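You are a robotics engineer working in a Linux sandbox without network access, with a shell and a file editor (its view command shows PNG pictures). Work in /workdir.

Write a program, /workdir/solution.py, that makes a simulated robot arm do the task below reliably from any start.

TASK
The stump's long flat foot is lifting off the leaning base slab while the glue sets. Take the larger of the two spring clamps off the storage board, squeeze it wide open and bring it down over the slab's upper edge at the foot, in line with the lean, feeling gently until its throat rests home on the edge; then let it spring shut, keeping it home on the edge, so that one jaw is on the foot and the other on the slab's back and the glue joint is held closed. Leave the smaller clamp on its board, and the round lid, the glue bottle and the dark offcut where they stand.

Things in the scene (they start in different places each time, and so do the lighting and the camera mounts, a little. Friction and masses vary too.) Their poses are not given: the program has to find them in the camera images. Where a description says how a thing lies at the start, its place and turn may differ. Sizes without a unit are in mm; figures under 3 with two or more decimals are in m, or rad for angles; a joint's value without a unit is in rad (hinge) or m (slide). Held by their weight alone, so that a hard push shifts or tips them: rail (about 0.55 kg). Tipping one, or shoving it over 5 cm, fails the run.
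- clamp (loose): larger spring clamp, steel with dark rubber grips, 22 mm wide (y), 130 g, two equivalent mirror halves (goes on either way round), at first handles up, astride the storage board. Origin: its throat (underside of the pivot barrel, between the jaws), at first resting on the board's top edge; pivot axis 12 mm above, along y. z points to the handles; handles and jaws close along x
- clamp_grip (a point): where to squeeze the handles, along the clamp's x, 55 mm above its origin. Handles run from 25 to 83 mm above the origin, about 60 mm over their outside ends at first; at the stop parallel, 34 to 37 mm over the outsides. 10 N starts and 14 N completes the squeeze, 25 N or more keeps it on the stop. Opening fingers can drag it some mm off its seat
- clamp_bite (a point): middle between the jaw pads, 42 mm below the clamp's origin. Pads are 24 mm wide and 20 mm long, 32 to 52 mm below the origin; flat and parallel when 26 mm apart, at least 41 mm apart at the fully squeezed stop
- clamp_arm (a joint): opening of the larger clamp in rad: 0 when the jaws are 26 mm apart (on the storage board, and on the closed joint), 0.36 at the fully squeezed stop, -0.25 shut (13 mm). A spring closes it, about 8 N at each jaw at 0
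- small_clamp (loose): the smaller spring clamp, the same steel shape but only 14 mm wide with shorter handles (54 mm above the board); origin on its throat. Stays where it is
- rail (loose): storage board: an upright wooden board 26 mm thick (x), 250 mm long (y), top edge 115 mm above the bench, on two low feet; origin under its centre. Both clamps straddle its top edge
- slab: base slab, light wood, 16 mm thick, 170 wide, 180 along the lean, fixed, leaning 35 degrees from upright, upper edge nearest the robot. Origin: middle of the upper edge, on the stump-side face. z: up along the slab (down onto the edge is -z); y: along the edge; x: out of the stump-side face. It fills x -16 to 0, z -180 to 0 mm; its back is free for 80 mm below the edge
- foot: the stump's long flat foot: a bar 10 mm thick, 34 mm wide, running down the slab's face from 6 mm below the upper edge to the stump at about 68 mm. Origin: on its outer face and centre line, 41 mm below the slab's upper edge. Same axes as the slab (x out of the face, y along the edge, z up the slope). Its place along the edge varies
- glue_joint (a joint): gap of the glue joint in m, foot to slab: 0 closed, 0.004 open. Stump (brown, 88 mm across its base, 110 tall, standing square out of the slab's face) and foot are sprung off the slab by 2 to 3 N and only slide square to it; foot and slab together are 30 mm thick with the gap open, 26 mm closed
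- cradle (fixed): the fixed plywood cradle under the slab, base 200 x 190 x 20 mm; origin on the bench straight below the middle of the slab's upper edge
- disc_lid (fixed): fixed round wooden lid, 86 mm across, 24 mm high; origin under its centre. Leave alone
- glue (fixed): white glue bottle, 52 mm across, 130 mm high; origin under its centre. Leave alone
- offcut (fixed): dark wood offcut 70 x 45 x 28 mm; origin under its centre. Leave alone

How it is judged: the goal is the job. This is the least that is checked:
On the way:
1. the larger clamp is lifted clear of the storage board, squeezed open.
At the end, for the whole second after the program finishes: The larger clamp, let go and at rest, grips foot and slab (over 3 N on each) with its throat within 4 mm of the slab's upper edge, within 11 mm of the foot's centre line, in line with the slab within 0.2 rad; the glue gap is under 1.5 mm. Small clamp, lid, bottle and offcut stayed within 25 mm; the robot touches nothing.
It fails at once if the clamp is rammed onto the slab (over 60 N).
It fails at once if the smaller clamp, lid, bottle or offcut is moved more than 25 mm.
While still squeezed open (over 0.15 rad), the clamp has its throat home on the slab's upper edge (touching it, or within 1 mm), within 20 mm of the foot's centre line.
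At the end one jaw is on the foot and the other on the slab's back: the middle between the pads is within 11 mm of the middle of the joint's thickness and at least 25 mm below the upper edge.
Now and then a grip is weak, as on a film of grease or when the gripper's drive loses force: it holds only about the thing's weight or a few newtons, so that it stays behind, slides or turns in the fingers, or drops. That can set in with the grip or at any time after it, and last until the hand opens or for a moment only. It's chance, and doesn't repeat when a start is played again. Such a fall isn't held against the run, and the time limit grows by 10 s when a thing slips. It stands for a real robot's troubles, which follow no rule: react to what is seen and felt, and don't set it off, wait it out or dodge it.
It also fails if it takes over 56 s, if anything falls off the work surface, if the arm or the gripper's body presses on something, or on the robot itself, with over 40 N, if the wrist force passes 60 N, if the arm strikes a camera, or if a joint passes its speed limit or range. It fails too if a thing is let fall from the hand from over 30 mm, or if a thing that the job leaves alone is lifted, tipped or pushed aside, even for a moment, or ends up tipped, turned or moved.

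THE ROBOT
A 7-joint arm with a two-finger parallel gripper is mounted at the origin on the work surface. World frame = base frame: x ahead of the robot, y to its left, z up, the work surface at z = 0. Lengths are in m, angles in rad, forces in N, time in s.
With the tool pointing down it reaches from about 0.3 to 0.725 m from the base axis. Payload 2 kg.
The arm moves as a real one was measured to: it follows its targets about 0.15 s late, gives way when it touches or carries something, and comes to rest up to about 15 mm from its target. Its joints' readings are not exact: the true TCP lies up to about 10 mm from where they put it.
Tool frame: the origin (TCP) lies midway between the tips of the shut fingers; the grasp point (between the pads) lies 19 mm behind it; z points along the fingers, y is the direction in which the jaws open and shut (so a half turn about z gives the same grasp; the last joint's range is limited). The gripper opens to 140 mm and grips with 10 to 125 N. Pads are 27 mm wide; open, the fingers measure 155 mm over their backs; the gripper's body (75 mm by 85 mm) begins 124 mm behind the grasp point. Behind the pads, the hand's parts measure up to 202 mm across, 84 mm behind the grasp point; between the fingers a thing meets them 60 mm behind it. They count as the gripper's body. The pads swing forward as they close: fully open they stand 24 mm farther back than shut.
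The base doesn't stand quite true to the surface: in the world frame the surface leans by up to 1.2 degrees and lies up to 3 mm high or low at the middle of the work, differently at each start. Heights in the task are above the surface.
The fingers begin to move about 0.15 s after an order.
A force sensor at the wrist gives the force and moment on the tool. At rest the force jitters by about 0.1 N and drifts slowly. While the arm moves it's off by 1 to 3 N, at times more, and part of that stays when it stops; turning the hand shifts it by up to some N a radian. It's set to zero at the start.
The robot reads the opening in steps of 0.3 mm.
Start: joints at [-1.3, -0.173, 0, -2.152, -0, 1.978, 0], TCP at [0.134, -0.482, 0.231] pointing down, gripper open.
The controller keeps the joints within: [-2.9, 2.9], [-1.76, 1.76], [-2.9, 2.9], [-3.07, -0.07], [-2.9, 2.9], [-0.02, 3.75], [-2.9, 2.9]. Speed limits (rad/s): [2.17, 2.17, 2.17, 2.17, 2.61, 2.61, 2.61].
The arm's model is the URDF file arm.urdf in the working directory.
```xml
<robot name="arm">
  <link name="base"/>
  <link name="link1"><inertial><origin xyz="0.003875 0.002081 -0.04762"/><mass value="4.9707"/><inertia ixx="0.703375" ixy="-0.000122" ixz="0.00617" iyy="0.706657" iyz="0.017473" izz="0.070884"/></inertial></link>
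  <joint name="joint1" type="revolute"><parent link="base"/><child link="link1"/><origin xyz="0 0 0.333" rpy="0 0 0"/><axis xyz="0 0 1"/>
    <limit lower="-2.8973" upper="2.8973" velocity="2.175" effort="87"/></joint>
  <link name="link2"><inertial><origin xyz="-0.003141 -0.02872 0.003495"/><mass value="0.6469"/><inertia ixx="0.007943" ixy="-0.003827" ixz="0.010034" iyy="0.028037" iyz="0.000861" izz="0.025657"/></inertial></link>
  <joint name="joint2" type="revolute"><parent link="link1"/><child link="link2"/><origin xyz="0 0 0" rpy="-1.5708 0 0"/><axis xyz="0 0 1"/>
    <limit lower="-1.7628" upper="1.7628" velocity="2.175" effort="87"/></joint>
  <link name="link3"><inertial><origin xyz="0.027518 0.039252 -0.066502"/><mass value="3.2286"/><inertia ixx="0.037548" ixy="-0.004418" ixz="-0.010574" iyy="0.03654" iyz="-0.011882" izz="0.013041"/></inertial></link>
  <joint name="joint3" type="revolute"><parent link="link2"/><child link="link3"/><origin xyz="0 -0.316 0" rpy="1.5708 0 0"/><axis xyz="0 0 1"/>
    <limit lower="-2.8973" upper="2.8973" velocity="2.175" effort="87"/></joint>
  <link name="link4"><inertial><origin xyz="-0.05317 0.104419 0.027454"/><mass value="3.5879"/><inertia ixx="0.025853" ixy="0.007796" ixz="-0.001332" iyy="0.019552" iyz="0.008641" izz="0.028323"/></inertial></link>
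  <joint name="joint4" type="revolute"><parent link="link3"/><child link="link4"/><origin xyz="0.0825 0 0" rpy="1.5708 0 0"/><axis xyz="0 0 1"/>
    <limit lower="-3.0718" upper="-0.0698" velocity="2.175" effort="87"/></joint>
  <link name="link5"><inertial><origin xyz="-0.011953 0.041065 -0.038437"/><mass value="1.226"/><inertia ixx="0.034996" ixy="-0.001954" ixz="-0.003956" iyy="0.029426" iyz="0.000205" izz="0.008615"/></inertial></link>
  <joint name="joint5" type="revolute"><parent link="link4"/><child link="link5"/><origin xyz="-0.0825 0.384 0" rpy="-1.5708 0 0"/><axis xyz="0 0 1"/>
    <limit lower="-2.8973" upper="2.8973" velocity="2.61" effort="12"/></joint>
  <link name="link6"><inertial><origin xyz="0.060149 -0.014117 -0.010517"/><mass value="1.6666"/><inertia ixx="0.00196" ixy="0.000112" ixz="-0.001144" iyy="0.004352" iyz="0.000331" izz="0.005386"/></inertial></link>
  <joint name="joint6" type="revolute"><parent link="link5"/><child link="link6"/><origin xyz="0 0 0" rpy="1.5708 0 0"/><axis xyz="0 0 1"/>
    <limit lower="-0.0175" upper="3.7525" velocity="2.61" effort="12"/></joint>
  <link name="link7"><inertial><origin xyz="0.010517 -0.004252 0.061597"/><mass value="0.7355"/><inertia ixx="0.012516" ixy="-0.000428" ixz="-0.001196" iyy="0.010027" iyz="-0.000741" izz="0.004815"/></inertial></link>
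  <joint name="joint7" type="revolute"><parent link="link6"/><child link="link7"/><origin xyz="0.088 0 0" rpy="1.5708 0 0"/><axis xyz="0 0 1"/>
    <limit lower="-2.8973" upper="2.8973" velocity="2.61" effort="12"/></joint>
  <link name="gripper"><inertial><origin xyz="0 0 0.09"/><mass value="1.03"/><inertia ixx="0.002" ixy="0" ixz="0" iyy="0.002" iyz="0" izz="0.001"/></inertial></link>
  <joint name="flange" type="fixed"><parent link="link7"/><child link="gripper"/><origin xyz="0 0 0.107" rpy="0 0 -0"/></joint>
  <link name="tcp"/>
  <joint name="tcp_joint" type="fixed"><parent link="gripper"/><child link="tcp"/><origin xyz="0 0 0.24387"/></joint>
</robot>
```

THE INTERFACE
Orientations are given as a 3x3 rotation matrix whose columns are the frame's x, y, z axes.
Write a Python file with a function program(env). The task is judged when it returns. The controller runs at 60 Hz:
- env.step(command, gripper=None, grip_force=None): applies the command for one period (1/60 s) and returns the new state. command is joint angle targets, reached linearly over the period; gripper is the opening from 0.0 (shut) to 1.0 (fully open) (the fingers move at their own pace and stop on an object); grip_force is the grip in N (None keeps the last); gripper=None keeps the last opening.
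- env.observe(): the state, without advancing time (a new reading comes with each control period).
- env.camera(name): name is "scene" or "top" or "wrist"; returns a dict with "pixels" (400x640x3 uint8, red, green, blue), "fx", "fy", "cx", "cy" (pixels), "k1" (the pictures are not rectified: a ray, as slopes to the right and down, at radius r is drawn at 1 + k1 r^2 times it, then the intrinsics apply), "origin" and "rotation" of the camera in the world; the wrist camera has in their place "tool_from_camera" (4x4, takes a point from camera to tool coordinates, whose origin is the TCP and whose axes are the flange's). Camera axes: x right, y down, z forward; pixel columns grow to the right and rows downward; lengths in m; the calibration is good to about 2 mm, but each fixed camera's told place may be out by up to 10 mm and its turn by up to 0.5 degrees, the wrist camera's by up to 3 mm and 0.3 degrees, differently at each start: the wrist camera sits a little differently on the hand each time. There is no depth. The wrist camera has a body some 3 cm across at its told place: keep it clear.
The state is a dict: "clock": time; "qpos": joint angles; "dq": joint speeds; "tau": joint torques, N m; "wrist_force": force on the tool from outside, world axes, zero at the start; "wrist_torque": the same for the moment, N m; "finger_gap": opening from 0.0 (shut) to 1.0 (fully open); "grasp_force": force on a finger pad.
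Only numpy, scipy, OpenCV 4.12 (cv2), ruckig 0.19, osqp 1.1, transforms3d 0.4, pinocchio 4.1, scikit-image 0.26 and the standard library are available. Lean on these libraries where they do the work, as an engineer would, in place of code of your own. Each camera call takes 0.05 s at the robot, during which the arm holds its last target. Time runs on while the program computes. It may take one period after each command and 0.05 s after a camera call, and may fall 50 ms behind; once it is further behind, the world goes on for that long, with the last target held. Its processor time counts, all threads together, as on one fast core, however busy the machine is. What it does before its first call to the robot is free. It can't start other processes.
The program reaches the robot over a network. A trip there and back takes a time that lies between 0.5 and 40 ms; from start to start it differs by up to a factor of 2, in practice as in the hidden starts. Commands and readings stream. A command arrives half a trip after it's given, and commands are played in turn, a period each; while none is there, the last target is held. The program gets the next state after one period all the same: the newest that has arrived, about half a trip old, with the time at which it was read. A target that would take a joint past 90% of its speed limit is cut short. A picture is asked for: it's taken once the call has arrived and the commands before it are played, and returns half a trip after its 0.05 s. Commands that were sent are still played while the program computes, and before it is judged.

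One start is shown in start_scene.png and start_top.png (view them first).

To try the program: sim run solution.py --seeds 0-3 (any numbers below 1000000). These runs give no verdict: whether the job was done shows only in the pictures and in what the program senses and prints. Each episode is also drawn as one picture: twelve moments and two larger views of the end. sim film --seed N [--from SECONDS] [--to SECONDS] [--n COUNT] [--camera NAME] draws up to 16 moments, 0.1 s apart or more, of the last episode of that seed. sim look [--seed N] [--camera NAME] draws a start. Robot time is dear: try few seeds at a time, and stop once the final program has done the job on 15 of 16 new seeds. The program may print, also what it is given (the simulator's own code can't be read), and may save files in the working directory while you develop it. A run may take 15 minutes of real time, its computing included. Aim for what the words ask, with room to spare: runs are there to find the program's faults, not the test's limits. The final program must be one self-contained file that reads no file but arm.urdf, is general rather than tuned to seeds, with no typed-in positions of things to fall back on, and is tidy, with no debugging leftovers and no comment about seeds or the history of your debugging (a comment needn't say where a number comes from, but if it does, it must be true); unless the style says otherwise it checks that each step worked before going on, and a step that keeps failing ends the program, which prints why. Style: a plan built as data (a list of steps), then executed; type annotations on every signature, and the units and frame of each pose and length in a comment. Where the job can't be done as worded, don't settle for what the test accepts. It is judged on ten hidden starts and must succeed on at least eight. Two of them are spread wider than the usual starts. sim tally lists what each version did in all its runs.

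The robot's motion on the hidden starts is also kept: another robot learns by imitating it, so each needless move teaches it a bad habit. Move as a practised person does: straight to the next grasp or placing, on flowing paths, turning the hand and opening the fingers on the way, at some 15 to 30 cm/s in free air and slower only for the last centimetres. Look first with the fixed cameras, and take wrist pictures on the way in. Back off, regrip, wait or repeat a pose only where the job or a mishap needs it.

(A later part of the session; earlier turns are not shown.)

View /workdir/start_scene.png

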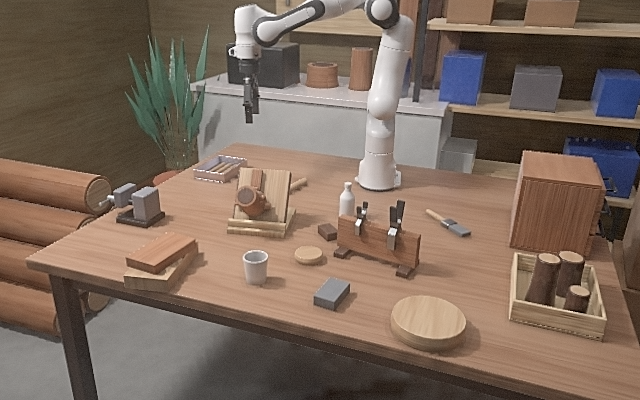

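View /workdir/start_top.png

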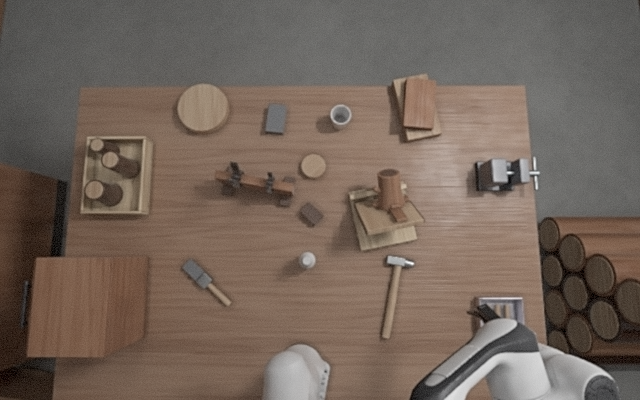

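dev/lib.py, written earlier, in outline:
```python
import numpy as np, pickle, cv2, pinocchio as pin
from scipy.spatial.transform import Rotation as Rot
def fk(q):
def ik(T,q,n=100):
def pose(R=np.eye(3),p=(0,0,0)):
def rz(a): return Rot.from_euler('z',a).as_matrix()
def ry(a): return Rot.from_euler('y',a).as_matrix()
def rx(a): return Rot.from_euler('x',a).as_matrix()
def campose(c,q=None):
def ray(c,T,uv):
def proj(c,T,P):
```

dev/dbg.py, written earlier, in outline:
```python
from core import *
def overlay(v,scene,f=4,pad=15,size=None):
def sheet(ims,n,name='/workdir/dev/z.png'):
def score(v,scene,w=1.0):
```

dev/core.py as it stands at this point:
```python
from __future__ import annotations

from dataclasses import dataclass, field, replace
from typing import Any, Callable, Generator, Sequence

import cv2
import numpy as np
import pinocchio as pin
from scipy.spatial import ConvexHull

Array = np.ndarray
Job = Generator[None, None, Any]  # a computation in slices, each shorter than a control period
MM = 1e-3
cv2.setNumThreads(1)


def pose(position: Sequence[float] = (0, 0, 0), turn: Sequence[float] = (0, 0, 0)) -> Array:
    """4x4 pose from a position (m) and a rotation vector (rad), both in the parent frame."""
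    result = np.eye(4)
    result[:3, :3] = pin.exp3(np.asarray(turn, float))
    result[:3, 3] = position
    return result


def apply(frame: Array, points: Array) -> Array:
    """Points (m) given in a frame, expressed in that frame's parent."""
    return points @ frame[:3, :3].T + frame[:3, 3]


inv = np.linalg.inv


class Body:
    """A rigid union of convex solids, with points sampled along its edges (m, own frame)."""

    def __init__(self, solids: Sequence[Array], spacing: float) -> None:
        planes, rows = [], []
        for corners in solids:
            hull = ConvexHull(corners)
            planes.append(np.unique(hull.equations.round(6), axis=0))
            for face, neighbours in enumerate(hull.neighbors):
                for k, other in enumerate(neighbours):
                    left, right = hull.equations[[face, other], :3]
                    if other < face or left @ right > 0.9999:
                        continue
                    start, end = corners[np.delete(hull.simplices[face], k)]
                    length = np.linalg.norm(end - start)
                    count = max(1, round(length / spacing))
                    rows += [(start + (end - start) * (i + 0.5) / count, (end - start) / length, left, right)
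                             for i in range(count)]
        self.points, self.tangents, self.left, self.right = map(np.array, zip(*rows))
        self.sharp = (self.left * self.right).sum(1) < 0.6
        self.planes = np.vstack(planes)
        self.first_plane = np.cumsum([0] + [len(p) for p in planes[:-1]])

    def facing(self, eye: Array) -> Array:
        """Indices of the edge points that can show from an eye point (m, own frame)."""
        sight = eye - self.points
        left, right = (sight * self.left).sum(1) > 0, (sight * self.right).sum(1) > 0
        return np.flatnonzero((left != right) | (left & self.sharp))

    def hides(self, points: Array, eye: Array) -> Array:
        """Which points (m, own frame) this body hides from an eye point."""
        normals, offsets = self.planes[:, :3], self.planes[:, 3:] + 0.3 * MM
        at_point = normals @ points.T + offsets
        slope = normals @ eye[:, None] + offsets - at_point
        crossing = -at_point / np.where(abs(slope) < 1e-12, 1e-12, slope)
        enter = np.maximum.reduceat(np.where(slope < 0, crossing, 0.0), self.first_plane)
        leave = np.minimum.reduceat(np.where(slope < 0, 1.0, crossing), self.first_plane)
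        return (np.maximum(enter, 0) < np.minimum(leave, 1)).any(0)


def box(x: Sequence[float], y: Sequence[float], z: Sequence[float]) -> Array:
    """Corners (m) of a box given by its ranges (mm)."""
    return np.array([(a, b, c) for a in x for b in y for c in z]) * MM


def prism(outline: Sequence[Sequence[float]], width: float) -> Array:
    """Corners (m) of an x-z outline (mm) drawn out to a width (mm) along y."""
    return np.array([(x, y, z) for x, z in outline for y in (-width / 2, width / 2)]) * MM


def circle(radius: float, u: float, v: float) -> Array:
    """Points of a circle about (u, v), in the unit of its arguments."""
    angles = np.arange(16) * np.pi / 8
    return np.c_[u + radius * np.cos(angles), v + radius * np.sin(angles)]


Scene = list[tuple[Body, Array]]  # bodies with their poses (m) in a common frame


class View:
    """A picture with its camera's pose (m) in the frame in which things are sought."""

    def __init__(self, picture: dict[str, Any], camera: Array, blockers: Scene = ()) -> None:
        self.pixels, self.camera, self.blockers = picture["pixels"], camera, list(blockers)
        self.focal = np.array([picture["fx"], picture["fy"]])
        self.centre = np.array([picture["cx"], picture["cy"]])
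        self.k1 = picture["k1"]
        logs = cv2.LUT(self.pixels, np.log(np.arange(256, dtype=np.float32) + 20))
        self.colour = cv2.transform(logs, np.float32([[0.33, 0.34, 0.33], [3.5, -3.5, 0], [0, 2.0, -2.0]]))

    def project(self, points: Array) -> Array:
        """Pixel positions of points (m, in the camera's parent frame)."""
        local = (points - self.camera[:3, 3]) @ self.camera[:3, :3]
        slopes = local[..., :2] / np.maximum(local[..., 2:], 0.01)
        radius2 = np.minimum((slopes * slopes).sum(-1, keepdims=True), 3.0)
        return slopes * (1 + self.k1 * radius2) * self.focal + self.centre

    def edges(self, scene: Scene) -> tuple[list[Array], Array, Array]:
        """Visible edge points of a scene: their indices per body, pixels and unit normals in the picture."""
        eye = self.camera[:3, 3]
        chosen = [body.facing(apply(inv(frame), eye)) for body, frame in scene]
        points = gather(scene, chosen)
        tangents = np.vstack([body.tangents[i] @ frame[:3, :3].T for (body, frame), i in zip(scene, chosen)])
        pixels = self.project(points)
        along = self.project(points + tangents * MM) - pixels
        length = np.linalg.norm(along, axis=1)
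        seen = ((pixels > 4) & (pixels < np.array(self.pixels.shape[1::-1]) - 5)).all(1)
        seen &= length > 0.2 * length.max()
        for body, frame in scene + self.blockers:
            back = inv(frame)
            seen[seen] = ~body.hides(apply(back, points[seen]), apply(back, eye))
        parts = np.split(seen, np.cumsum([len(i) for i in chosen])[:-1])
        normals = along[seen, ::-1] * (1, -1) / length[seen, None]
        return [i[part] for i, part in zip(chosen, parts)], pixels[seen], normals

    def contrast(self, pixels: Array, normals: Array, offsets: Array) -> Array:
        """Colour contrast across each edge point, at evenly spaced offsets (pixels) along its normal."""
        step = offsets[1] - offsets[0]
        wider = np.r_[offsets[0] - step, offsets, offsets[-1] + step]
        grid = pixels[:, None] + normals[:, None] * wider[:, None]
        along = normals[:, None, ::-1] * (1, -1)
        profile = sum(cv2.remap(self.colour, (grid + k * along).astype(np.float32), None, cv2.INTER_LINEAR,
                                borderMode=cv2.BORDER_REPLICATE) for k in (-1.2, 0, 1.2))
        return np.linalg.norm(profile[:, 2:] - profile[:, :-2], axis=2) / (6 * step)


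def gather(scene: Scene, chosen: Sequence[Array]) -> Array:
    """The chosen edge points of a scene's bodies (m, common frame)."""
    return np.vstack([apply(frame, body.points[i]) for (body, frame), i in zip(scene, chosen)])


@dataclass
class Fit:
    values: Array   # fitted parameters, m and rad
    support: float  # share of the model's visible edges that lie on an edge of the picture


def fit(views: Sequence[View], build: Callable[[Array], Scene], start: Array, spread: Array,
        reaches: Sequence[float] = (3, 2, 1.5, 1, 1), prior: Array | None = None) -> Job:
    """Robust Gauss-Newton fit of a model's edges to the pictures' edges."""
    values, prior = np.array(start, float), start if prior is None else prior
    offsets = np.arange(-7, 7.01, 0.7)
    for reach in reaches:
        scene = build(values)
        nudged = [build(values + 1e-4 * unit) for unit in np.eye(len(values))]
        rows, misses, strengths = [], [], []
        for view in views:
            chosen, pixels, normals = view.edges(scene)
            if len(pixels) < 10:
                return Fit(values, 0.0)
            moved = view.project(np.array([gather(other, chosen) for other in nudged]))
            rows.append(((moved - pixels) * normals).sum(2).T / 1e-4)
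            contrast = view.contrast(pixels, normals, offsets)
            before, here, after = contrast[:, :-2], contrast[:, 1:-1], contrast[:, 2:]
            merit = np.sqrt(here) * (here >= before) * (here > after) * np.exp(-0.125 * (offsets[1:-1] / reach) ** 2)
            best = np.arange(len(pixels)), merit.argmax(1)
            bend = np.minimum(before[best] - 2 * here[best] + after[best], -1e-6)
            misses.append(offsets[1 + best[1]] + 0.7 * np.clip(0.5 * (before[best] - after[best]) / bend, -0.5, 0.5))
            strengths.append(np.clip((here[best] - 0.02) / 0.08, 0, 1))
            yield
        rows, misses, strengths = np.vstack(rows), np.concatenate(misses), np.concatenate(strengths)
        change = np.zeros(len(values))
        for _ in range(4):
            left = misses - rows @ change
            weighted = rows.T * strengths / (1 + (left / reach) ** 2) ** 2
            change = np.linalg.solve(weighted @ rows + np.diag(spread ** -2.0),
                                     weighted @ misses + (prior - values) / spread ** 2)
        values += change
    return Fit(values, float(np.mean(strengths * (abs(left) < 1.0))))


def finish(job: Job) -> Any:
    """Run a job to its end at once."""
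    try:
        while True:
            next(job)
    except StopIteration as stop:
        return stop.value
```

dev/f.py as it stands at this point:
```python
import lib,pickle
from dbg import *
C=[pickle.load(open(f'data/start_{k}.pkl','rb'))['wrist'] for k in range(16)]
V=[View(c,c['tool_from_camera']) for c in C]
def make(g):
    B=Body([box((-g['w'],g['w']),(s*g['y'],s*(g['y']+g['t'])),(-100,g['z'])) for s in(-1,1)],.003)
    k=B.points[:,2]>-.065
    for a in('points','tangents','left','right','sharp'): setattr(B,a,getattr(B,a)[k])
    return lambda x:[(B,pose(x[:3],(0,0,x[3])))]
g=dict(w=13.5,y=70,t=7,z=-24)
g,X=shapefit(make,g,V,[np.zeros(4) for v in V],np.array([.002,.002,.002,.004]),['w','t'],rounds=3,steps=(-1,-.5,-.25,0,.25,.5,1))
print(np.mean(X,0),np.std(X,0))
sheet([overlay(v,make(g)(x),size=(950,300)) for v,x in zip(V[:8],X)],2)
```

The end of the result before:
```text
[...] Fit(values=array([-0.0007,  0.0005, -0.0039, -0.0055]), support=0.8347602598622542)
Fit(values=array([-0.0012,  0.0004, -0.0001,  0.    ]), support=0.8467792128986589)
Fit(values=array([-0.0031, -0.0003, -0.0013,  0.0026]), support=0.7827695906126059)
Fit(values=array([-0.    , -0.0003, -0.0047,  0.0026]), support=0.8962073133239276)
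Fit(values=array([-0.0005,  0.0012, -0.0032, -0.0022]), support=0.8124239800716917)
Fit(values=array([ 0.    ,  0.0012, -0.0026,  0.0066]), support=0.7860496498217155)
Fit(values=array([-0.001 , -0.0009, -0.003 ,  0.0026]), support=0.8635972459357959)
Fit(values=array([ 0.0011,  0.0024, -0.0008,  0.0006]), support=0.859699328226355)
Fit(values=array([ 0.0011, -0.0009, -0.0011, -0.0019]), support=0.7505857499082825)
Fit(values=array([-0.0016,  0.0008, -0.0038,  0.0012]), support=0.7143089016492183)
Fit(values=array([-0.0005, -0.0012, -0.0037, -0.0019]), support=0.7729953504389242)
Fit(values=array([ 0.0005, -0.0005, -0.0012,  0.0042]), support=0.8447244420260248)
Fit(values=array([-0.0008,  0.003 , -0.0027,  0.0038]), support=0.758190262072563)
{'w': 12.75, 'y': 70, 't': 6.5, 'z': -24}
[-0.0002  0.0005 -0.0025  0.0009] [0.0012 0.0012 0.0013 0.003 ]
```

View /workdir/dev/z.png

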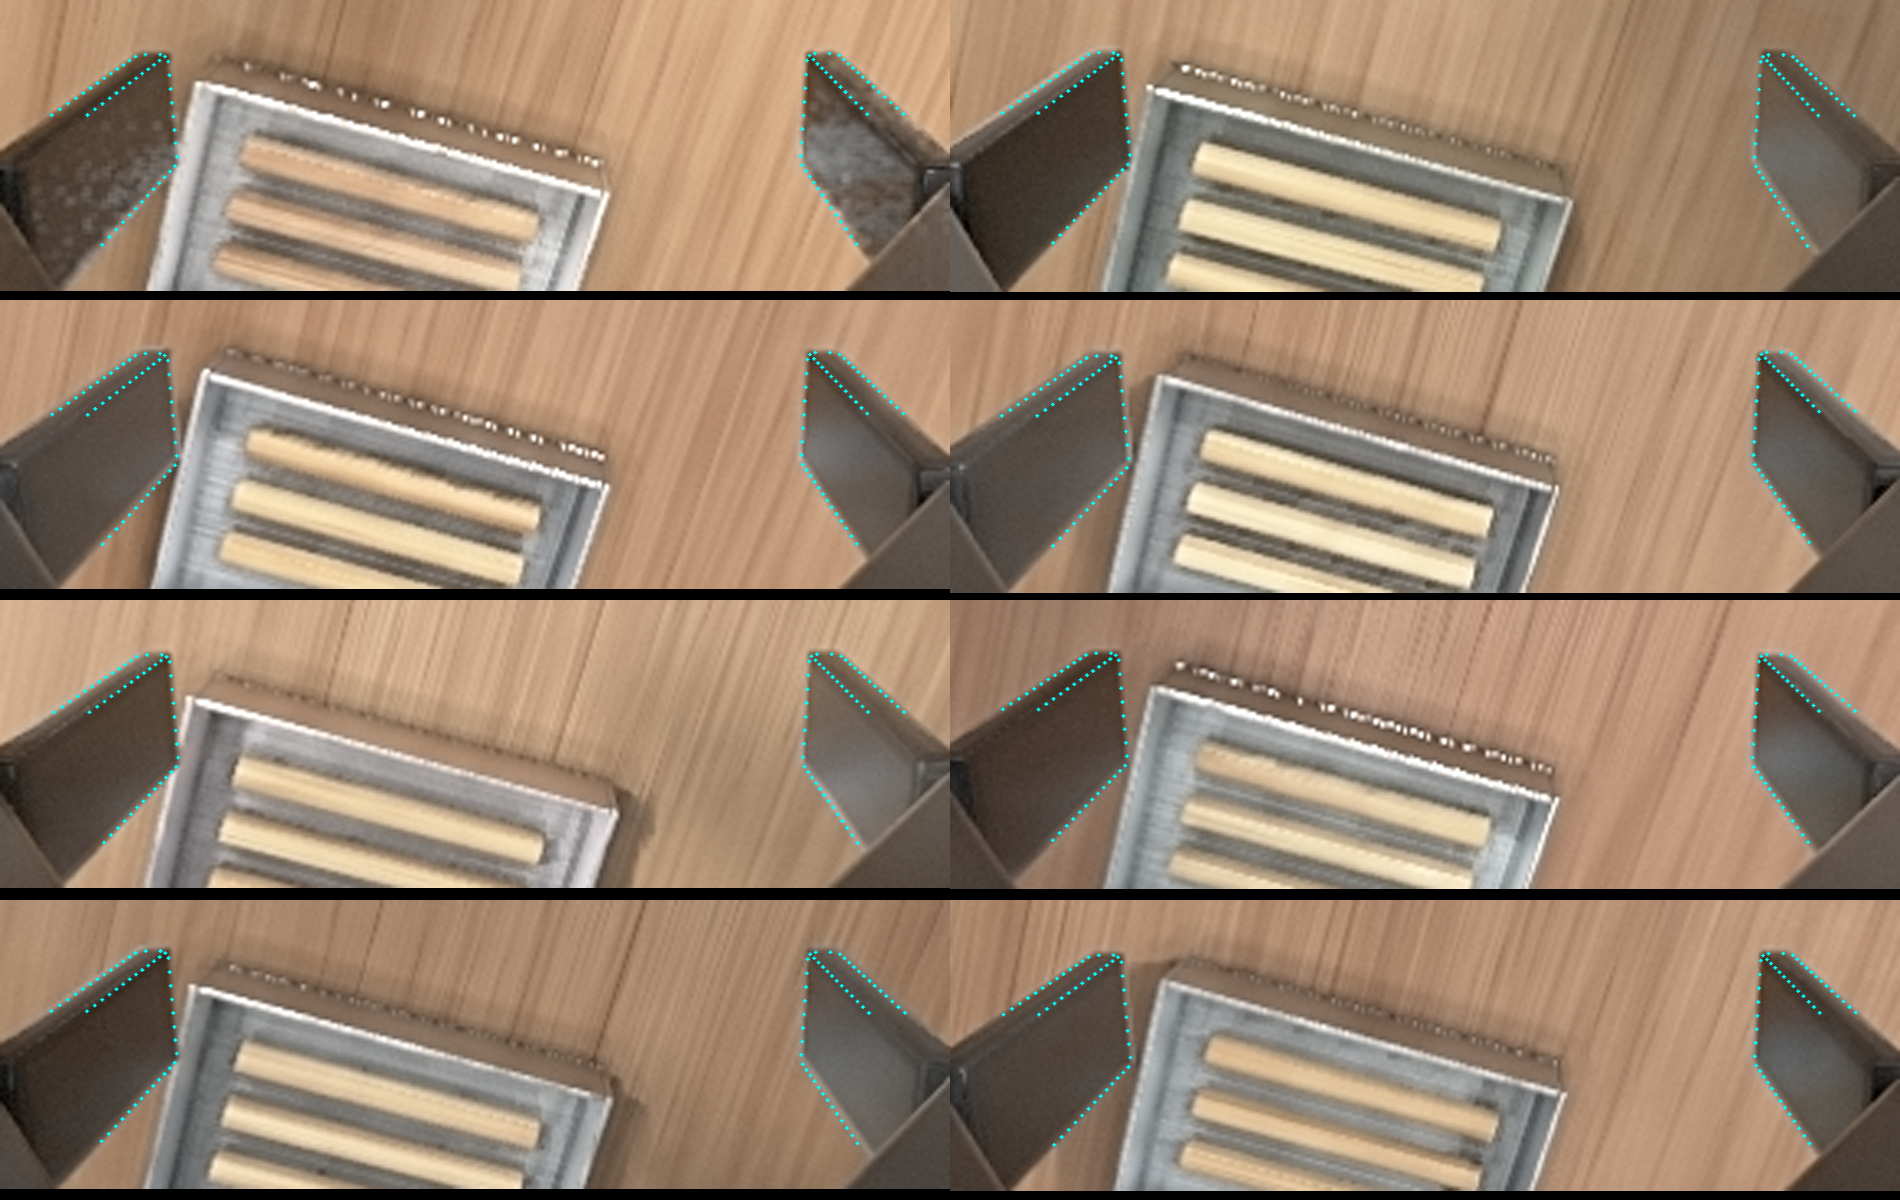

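```bash
cd /workdir/dev; cat > core.py <<'E'
from __future__ import annotations

import time
from collections import deque
from dataclasses import dataclass
from functools import cache, partial
from pathlib import Path
from typing import Any, Callable, Generator, Sequence

import cv2
import numpy as np
import pinocchio as pin
from numpy.linalg import inv, norm
from scipy.interpolate import BSpline
from scipy.spatial import ConvexHull

cv2.setNumThreads(1)

Array = np.ndarray
Job = Generator[None, None, Any]  # a computation in slices, so that it can run while the arm moves
MM = 1e-3


# ---------------------------------------------------------------- geometry

def pose(position: Sequence[float] = (0, 0, 0), turn: Sequence[float] = (0, 0, 0)) -> Array:
    """4x4 pose from a position (m) and a rotation vector (rad), both in the parent frame."""
    result = np.eye(4)
    result[:3, :3] = pin.exp3(np.asarray(turn, float))
    result[:3, 3] = position
    return result


def apply(frame: Array, points: Array) -> Array:
    """Points (m) given in a frame, expressed in that frame's parent."""
    return points @ frame[:3, :3].T + frame[:3, 3]


def box(x: Sequence[float], y: Sequence[float], z: Sequence[float]) -> Array:
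    """Corners (m) of a box given by its ranges (mm)."""
    return np.array([(a, b, c) for a in x for b in y for c in z]) * MM


def prism(outline: Sequence[Sequence[float]], width: float) -> Array:
    """Corners (m) of an x-z outline (mm) drawn out to a width (mm) along y."""
    return np.array([(x, y, z) for x, z in outline for y in (-width / 2, width / 2)]) * MM


def circle(radius: float, u: float, v: float) -> Array:
    """Points of a circle about (u, v), in the unit of its arguments."""
    angles = np.arange(16) * np.pi / 8
    return np.c_[u + radius * np.cos(angles), v + radius * np.sin(angles)]


class Body:
    """A rigid union of convex solids, with points sampled along its edges (m, own frame)."""

    def __init__(self, solids: Sequence[Array], spacing: float) -> None:
        planes, rows = [], []
        for corners in solids:
            hull = ConvexHull(corners)
            planes.append(np.unique(hull.equations.round(6), axis=0))
            for face, neighbours in enumerate(hull.neighbors):
                for k, other in enumerate(neighbours):
                    left, right = hull.equations[[face, other], :3]
                    if other < face or left @ right > 0.9999:
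                        continue
                    start, end = corners[np.delete(hull.simplices[face], k)]
                    length = norm(end - start)
                    count = max(1, round(length / spacing))
                    rows += [(start + (end - start) * (i + 0.5) / count, (end - start) / length, left, right)
                             for i in range(count)]
        self.points, self.tangents, self.left, self.right = map(np.array, zip(*rows))
        self.sharp = (self.left * self.right).sum(1) < 0.6
        self.planes = np.vstack(planes).astype(np.float32)
        self.first_plane = np.cumsum([0] + [len(p) for p in planes[:-1]])

    def facing(self, eye: Array) -> Array:
        """Indices of the edge points that can show from an eye point (m, own frame)."""
        sight = eye - self.points
        left, right = (sight * self.left).sum(1) > 0, (sight * self.right).sum(1) > 0
        return np.flatnonzero((left != right) | (left & self.sharp))

    def hides(self, points: Array, eye: Array) -> Array:
        """Which points this body hides from an eye point (m, own frame)."""
        normals = self.planes[:, :3].T
        depth = np.float32(points) @ normals + self.planes[:, 3] + np.float32(0.3 * MM)
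        slope = np.float32(eye - points) @ normals + np.float32(1e-12)
        crossing = -depth / slope
        enter = np.maximum.reduceat(np.where(slope < 0, crossing, 0), self.first_plane, axis=1)
        leave = np.minimum.reduceat(np.where(slope < 0, 1, crossing), self.first_plane, axis=1)
        return (np.maximum(enter, 0) < np.minimum(leave, 1)).any(1)


Scene = list[tuple[Body, Array]]  # bodies with their poses (m) in a common frame


def gather(scene: Scene, chosen: Sequence[Array]) -> Array:
    """The chosen edge points of a scene's bodies (m, common frame)."""
    return np.vstack([apply(frame, body.points[i]) for (body, frame), i in zip(scene, chosen)])


# ---------------------------------------------------------------- models of the things

SLAB_ON_CRADLE = pose((0, 0, 177 * MM), (0, -np.radians(35), 0))  # m, cradle frame
BOARD_TOP = 115 * MM   # m, board frame
PIVOT = 12 * MM        # m, clamp frame z
SQUEEZED, SHUT = 0.36, -0.25  # rad, the clamp's opening


def stump_part(*rings: tuple[float, float]) -> Array:
    """Corners (m, cradle frame) of a cone given by rings of (slab x, radius), mm."""
    corners = [(x, y, z) for x, radius in rings for y, z in circle(radius, 0, -118)]
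    return apply(SLAB_ON_CRADLE, np.array(corners) * MM)


@cache
def clamp_body(opening: float = 0.0, width: float = 22, handle: float = 73) -> Body:
    """A clamp in its own frame; opening in rad, width and handle length from the pivot in mm."""
    to_pivot = pose((0, 0, PIVOT))
    swing = to_pivot @ pose(turn=(0, -opening / 2, 0)) @ inv(to_pivot)
    grip = apply(to_pivot @ pose(turn=(0, SQUEEZED / 2, 0)), box((10, 17.5), (-width / 2, width / 2), (16, handle)))
    half = [grip,
            prism([(5, 15), (9, 12), (19.5, 28), (14.5, 30)], width),
            prism([(8, 15), (8, 9), (27, -2), (22, -5)], width),
            prism([(27, -2), (22, -5), (23, -52), (18, -52)], width),
            prism([(13, -32), (13, -52), (19, -52), (19, -32)], width + 2)]
    half = [apply(swing, solid) for solid in half]
    return Body([prism(circle(12, 0, 12), width + 2)] + half + [solid * (-1, 1, 1) for solid in half], 5 * MM)


CRADLE = Body([apply(SLAB_ON_CRADLE, box((-16, 0), (-85, 85), (-180, 0))),
               apply(SLAB_ON_CRADLE, box((-19, 28), (-95, 95), (-191, -180))),
               box((-55, 145), (-95, 95), (0, 20))], 6 * MM)
STUMP = Body([apply(SLAB_ON_CRADLE, box((4, 14), (-17, 17), (-75, -6))),
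              stump_part((4, 44), (68, 30)), stump_part((5, 35), (113, 33))], 6 * MM)
BOARD = Body([box((-13, 13), (-125, 125), (16, 115)),
              box((-49.5, 49.5), (82.5, 116), (0, 16)), box((-49.5, 49.5), (-116, -82.5), (0, 16))], 6 * MM)
CLAMP, SMALL_CLAMP = clamp_body(), clamp_body(0.0, 14, 45)
PAD = Body([box((-13.2, 13.2), (0, 7), (-65, 0))], 3 * MM)  # origin: tip of its gripping face
KNUCKLE = Body([box((-19, 19), (-4, 45), (-110, -62))], 1.0)  # same frame as the pad


def standing(values: Array) -> Array:
    """World pose of a thing on the bench from x, y, z (m), heading and two small tilts (rad)."""
    return pose(values[:3], (0, 0, values[3])) @ pose(turn=(values[4], values[5], 0))


def slab_scene(values: Array) -> Scene:
    """The cradle's six pose values, then the foot's place along the edge (m)."""
    frame = standing(values)
    return [(CRADLE, frame), (STUMP, frame @ pose((0, values[6], 0)))]


def board_scene(values: Array) -> Scene:
    """The board's six pose values, then the larger and the smaller clamp's places along it (m)."""
    frame = standing(values)
    return [(BOARD, frame), (CLAMP, frame @ pose((0, values[6], BOARD_TOP))),
            (SMALL_CLAMP, frame @ pose((0, values[7], BOARD_TOP)))]


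def pad_setback(gap: float) -> float:
    """How far (m, tool -z) the pads stand behind their shut place at an opening (m)."""
    return 0.1 * (np.sqrt(1 - 0.049 ** 2) - np.sqrt(1 - (gap / 0.2 - 0.049) ** 2))


def fingers(body: Body, tool: Array, gap: float) -> Scene:
    """A finger part on both sides of a tool pose, at an opening (m)."""
    side = pose((0, gap / 2, -pad_setback(gap)))
    return [(body, tool @ side), (body, tool @ pose(turn=(0, 0, np.pi)) @ side)]


# ---------------------------------------------------------------- vision

DIRECTIONS = 8  # bins of edge direction
COLOUR_AXES = np.float32([[0.33, 0.34, 0.33], [3.0, -3.5, 0], [0, 1.7, -2.0]])  # brightness and two hues


@cache
def rectifier(fx: float, fy: float, cx: float, cy: float, k1: float, size: tuple[int, int]) -> tuple[Array, ...]:
    """A camera's matrix and the maps that undo its distortion."""
    matrix = np.array([[fx, 0, cx], [0, fy, cy], [0, 0, 1]])
    return matrix, *cv2.initUndistortRectifyMap(matrix, np.array([k1, 0, 0, 0]), None, matrix, size, cv2.CV_16SC2)


class View:
    """A rectified picture, its camera's world pose (m) and the bodies known to stand in the way."""

    def __init__(self, picture: dict[str, Any], camera: Array, blockers: Scene) -> None:
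        self.size = picture["pixels"].shape[1::-1]
        matrix, *maps = rectifier(*(picture[k] for k in ("fx", "fy", "cx", "cy", "k1")), self.size)
        self.pixels = cv2.remap(picture["pixels"], *maps, cv2.INTER_LINEAR, borderMode=cv2.BORDER_REPLICATE)
        self.colour = cv2.transform(np.float32(self.pixels), COLOUR_AXES)
        self.eye, self.projection, self.blockers = camera[:3, 3], matrix @ inv(camera)[:3], blockers

    def project(self, points: Array) -> Array:
        """Pixel positions of world points (m)."""
        image = points @ self.projection[:, :3].T + self.projection[:, 3]
        return image[..., :2] / np.maximum(image[..., 2:], 0.01)

    def edges(self, scene: Scene) -> tuple[list[Array], Array, Array]:
        """Visible edge points of a scene: their indices per body, pixels and unit normals in the picture."""
        chosen = [body.facing(apply(inv(frame), self.eye)) for body, frame in scene]
        points = gather(scene, chosen)
        tangents = np.vstack([body.tangents[i] @ frame[:3, :3].T for (body, frame), i in zip(scene, chosen)])
        pixels = self.project(points)
        along = self.project(points + tangents * MM) - pixels
        length = norm(along, axis=1)
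        seen = ((pixels > 4) & (pixels < np.array(self.size) - 5)).all(1) & (length > 0.25 * np.median(length))
        for body, frame in scene + self.blockers:
            back = inv(frame)
            seen[seen] = ~body.hides(apply(back, points[seen]), apply(back, self.eye))
        parts = np.split(seen, np.cumsum([len(i) for i in chosen])[:-1])
        normals = along[seen, ::-1] * (1, -1) / length[seen, None]
        return [i[part] for i, part in zip(chosen, parts)], pixels[seen], normals

    def contrast(self, pixels: Array, normals: Array, offsets: Array) -> Array:
        """Relative colour contrast across each edge point, at evenly spaced offsets (pixels) along its normal."""
        step = offsets[1] - offsets[0]
        grid = pixels[:, None] + normals[:, None] * np.r_[offsets[0] - step, offsets, offsets[-1] + step][:, None]
        along = normals[:, None, ::-1] * (1, -1)
        profile = sum(cv2.remap(self.colour, np.float32(grid + k * along), None, cv2.INTER_LINEAR,
                                borderMode=cv2.BORDER_REPLICATE) for k in (-1.2, 0, 1.2)) / 3
        brightness = profile[..., 0].mean(1, keepdims=True) + 20
        return norm(profile[:, 2:] - profile[:, :-2], axis=2) / (2 * step * brightness)

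    def edge_maps(self, blur: float) -> Job:
        """For each edge direction, a half-size map of how near (blur in pixels) and clear such an edge is."""
        small = cv2.resize(self.colour, None, fx=0.5, fy=0.5, interpolation=cv2.INTER_AREA)
        brightness = cv2.blur(small[..., 0], (5, 5)) + 20
        dx, dy = (cv2.Sobel(small, cv2.CV_32F, *order, scale=1 / 8) for order in ((1, 0), (0, 1)))
        xx, xy, yy = (cv2.transform(product, np.ones((1, 3))) for product in (dx * dx, dx * dy, dy * dy))
        strength = np.clip((np.sqrt(xx + yy) / brightness - 0.025) / 0.1, 0, 1)
        cos2, sin2 = (strength * part / (xx + yy + 1e-6) for part in (xx - yy, 2 * xy))
        maps = []
        for angle in np.float32(np.arange(DIRECTIONS) * 2 * np.pi / DIRECTIONS):
            yield
            aligned = cos2 * np.cos(angle) + sin2 * np.sin(angle)
            merit = np.maximum(1.6 * aligned - 0.6 * strength, -0.15 * strength)
            maps.append(cv2.GaussianBlur(merit, (0, 0), blur / 2))
        return maps


def sweep(view: View, maps: Sequence[Array], scene: Scene, steps: Array, counts: tuple[int, int],
          samples: int = 120) -> Array:
    """Mean edge merit of a scene shifted over a centred grid; steps holds the two grid steps (m, world)."""
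    chosen, _, normals = view.edges(scene)
    total = np.zeros(counts[::-1], np.float32)
    if len(normals) < 10:
        return total
    picks = np.linspace(0, len(normals) - 1, min(samples, len(normals))).astype(int)
    bins = np.rint(np.arctan2(normals[picks, 1], normals[picks, 0]) * DIRECTIONS / np.pi).astype(int) % DIRECTIONS
    halved = np.array([[0.5, 0, -0.25], [0, 0.5, -0.25], [0, 0, 1]]) @ view.projection
    corners = gather(scene, chosen)[picks] - (np.array(counts) - 1) / 2 @ steps
    warps = np.empty((len(picks), 3, 3))
    warps[:, :, :2] = halved[:, :3] @ steps.T
    warps[:, :, 2] = corners @ halved[:, :3].T + halved[:, 3]
    for warp, direction in zip(warps, bins):
        total += cv2.warpPerspective(maps[direction], warp, counts, flags=cv2.INTER_NEAREST | cv2.WARP_INVERSE_MAP)
    return total / len(picks)


def peak(scores: Array, steps: Array) -> tuple[int, Array]:
    """The best layer of a stack of sweeps, and the shift (m, world) of its best cell."""
    layer, row, column = np.unravel_index(scores.argmax(), scores.shape)
    return layer, (np.array([column, row]) - (np.array(scores.shape[:0:-1]) - 1) / 2) @ steps


@dataclass
class Fit:
    values: Array   # the model's parameters, m and rad
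    support: float  # share of the model's visible edges that lie on an edge of the picture


def fit(views: Sequence[View], build: Callable[[Array], Scene], start: Array, spread: Array,
        reaches: Sequence[float] = (3, 2, 1.5, 1)) -> Job:
    """Robust Gauss-Newton fit of a model's edges to the pictures' edges; one round per reach (pixels)."""
    values = np.array(start, float)
    offsets = np.arange(-7, 7.01, 0.7)
    for reach in reaches:
        scene = build(values)
        nudged = [build(values + 1e-4 * unit) for unit in np.eye(len(values))]
        rows, misses, strengths = [], [], []
        for view in views:
            chosen, pixels, normals = view.edges(scene)
            if len(pixels) < 10:
                return Fit(values, 0.0)
            yield
            moved = view.project(np.array([gather(other, chosen) for other in nudged]))
            rows.append(((moved - pixels) * normals).sum(2).T / 1e-4)
            contrast = view.contrast(pixels, normals, offsets)
            before, here, after = contrast[:, :-2], contrast[:, 1:-1], contrast[:, 2:]
            merit = np.sqrt(here) * (here >= before) * (here > after) * np.exp(-(offsets[1:-1] / reach) ** 2 / 8)
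            best = np.arange(len(pixels)), merit.argmax(1)
            bend = np.minimum(before[best] - 2 * here[best] + after[best], -1e-6)
            misses.append(offsets[1 + best[1]] + 0.35 * np.clip((before[best] - after[best]) / bend, -1, 1))
            strengths.append(np.clip((here[best] - 0.02) / 0.06, 0, 1))
            yield
        rows, misses, strengths = np.vstack(rows), np.concatenate(misses), np.concatenate(strengths)
        change = np.zeros(len(values))
        for _ in range(4):
            left = misses - rows @ change
            weighted = rows.T * strengths / (1 + (left / reach) ** 2) ** 2
            change = np.linalg.solve(weighted @ rows + np.diag(spread ** -2.0),
                                     weighted @ misses + (start - values) / spread ** 2)
        values += change
    return Fit(values, float(np.mean(strengths * (abs(left) < 1.0))))


def finish(job: Job) -> Any:
    """Run a job to its end at once."""
    try:
        while True:
            next(job)
    except StopIteration as stop:
        return stop.value
E
cat > find.py <<'E'
from core import *
#--8<--


LEVEL = np.eye(3)[:2]  # world x and y, the plane in which things are sought
SEARCH_CENTRES = [(0.56, y) for y in (-0.328, 0.0, 0.328)]  # m, world: three tiles over the arm's reach
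SEARCH_STEP, SEARCH_CELLS = 8 * MM, (55, 41)
CAMERA_SPREAD = np.array([0.01, 0.01, 0.003, 0.05, 0.004, 0.004])  # m and rad, about a search result
ALONG_SPREAD = 0.005  # m


def slide(views: Sequence[View], maps: Sequence[Sequence[Array]], frames: Sequence[Array], body: Body,
          span: float) -> tuple[Array, Array]:
    """Places (m) along the y axis of a frame, which is given per view, and a body's merit at each."""
    count = 2 * round(span / (2 * MM)) + 1
    merit = sum(sweep(view, view_maps, [(body, frame)], frame[:3, [1, 0]].T * 2 * MM, (count, 1), 250)[0]
                for view, view_maps, frame in zip(views, maps, frames))
    return (np.arange(count) - count // 2) * 2 * MM, merit


def find_standing(views: Sequence[View], maps: Sequence[Sequence[Array]], body: Body,
                  headings: Array) -> list[Array]:
    """A body's six pose values (world) as the top and the scene camera each see it."""
    top, side = (np.array([np.vstack([
        sweep(view, view_maps, [(body, pose((x, y, 0), (0, 0, heading)))], LEVEL * SEARCH_STEP, SEARCH_CELLS, 70)
        for x, y in SEARCH_CENTRES]) for heading in headings]) for view, view_maps in zip(views, maps))
    slack = np.ones((9, 17), np.uint8)  # cells: how far the two cameras may disagree
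    joint = top + np.array([cv2.dilate(layer, slack) for layer in side])
    layer, row, column = np.unravel_index(joint.argmax(), joint.shape)
    near = np.zeros(side.shape, bool)
    near[layer, max(row - 4, 0):row + 5, max(column - 8, 0):column + 9] = True
    found = []
    for view, scores in zip(views, (joint, np.where(near, side, -1))):
        layer, shift = peak(scores, LEVEL * SEARCH_STEP)
        start = np.r_[shift + (*SEARCH_CENTRES[1], 0), headings[layer], 0, 0]
        found.append(finish(fit([view], lambda values: [(body, standing(values))], start, CAMERA_SPREAD)).values)
    return found


def merge(views: Sequence[View], build: Callable[[Array], Scene], poses: Sequence[Array], places: Array) -> Fit:
    """Fit the whole model in both fixed views and blend the results."""
    spread = np.r_[CAMERA_SPREAD, np.full(len(places), ALONG_SPREAD)]
    top, side = (finish(fit([view], build, np.r_[values, places], spread, (2, 1.5, 1)))
                 for view, values in zip(views, poses))
    side_weight = np.r_[0, 0.4, 0, 0.2, 0, 0, np.full(len(places), 0.6)]
    values = top.values + side_weight * (side.values - top.values)
    values[[2, 4, 5]] = 0
    return Fit(values, (top.support + side.support) / 2)


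def find_slab(views: Sequence[View], maps: Sequence[Sequence[Array]]) -> Fit:
    """The values of slab_scene from the fixed cameras."""
    poses = find_standing(views, maps, CRADLE, np.radians(np.arange(-56, 57, 8)))
    places, merit = slide(views, maps, [standing(values) for values in poses], STUMP, 0.066)
    return merge(views, slab_scene, poses, places[[merit.argmax()]])


def find_board(views: Sequence[View], maps: Sequence[Sequence[Array]]) -> Fit:
    """The values of board_scene from the fixed cameras."""
    poses = find_standing(views, maps, BOARD, np.radians(np.arange(-70, 71, 7)))
    tops = [standing(values) @ pose((0, 0, BOARD_TOP)) for values in poses]
    (places, large), (_, small) = (slide(views, maps, tops, body, 0.114) for body in (CLAMP, SMALL_CLAMP))
    pairs = np.where(abs(places[:, None] - places) > 0.04, large[:, None] + small, -1)
    print('   pair',pairs.max().round(2),np.where(np.sign(places[:,None]-places)!=np.sign(-np.diff(places[list(np.unravel_index(pairs.argmax(), pairs.shape))])),pairs,-1).max().round(2))
    return merge(views, board_scene, poses, places[list(np.unravel_index(pairs.argmax(), pairs.shape))])
E
cat > tf.py <<'E'
import lib,pickle,sys,glob
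from dbg import *
from find import *
import find
ims=[]
om=find.merge
def mg(views,build,poses,places):
    for v,p in zip(views,poses): ims.append(overlay(v,build(np.r_[p,places]),size=(240,240)))
    return om(views,build,poses,places)
find.merge=mg
for k in range(16):
    d=pickle.load(open(f'data/start_{k}.pkl','rb'))
    t=time.process_time()
    V=[View(d[n],lib.campose(d[n]),[]) for n in('top','scene')]
    maps=[finish(v.edge_maps(2)) for v in V];t1=time.process_time()
    a=find_slab(V,maps);b=find_board(V,maps)
    print(k,a.values[[0,1,3,6]],round(a.support,2),b.values[[0,1,3,6,7]],round(b.support,2),round(t1-t,3),round(time.process_time()-t,2))
sheet(ims,8)
E
export OMP_NUM_THREADS=1 OPENBLAS_NUM_THREADS=1; python3 tf.py
```

View /workdir/dev/z.png

```text
   pair 0.81 0.75
0 [ 0.4547  0.1762 -0.1482  0.0142] 0.79 [ 0.6468 -0.2868 -0.0833  0.065  -0.0687] 0.78 0.025 0.31
   pair 0.86 0.83
1 [ 0.5808 -0.2816  0.4232  0.009 ] 0.81 [ 0.5642  0.3107 -0.2438 -0.0702 -0.1039] 0.68 0.015 0.3
   pair 1.11 0.98
2 [ 0.4381  0.2189 -0.0985  0.0035] 0.77 [ 0.6382 -0.1096 -0.2418 -0.0662  0.0568] 0.86 0.01 0.3
   pair 0.58 0.55
3 [ 0.473  -0.1956  0.1989 -0.0047] 0.82 [ 0.3832  0.2371 -0.2731 -0.0927  0.0448] 0.5 0.012 0.3
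   pair 0.71 0.66
4 [ 0.5614  0.2818 -0.0993  0.0181] 0.76 [ 0.5901 -0.3315 -0.0152 -0.0719  0.0736] 0.82 0.007 0.29
   pair 0.86 0.74
5 [ 0.4694 -0.119   0.0173  0.0064] 0.8 [ 0.6303  0.1889 -0.0547  0.0707 -0.06  ] 0.79 0.009 0.29
   pair 1.11 0.96
6 [ 0.4418  0.1273  0.0878 -0.0242] 0.74 [ 0.6146 -0.1312  0.4016 -0.0547  0.0687] 0.82 0.009 0.29
   pair 1.04 0.89
7 [ 0.4719 -0.2648 -0.0097 -0.0117] 0.81 [ 0.5541  0.1276 -0.0385  0.0585 -0.0603] 0.8 0.008 0.3
   pair 0.44 0.39
8 [ 0.4151  0.2611  0.3152 -0.0112] 0.77 [ 0.5873 -0.2203 -0.0458  0.0681 -0.0645] 0.62 0.008 0.29
   pair 0.89 0.85
9 [ 0.6274 -0.2376  0.32   -0.004 ] 0.78 [ 0.4809  0.2585  0.5936 -0.0674  0.093 ] 0.69 0.007 0.29
   pair 0.8 0.73
10 [ 0.5433  0.2479 -0.0623  0.0162] 0.74 [ 0.4638 -0.168   0.6996 -0.0729  0.0691] 0.79 0.01 0.29
   pair 0.56 0.53
11 [ 0.3751  0.2829 -0.1316 -0.0061] 0.76 [ 0.4911 -0.1562 -0.527  -0.0548 -0.0849] 0.54 0.007 0.29
   pair 0.9 0.74
12 [ 0.4479 -0.2989 -0.0482 -0.0257] 0.78 [ 0.4548  0.1755 -0.001   0.0574 -0.0686] 0.8 0.008 0.3
   pair 0.66 0.61
13 [ 0.4244 -0.1535  0.0071 -0.011 ] 0.83 [ 0.5361  0.2449 -0.1671  0.0715  0.0437] 0.58 0.007 0.3
   pair 1.04 1.0
14 [ 0.459  -0.3091  0.3738  0.0118] 0.84 [ 0.4431 -0.2258 -1.1457  0.1012 -0.0729] 0.47 0.009 0.29
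   pair 0.88 0.76
15 [ 0.5175  0.3192 -0.1185  0.0128] 0.75 [ 0.5514 -0.2726  0.1312 -0.0628  0.0434] 0.81 0.007 0.29
```

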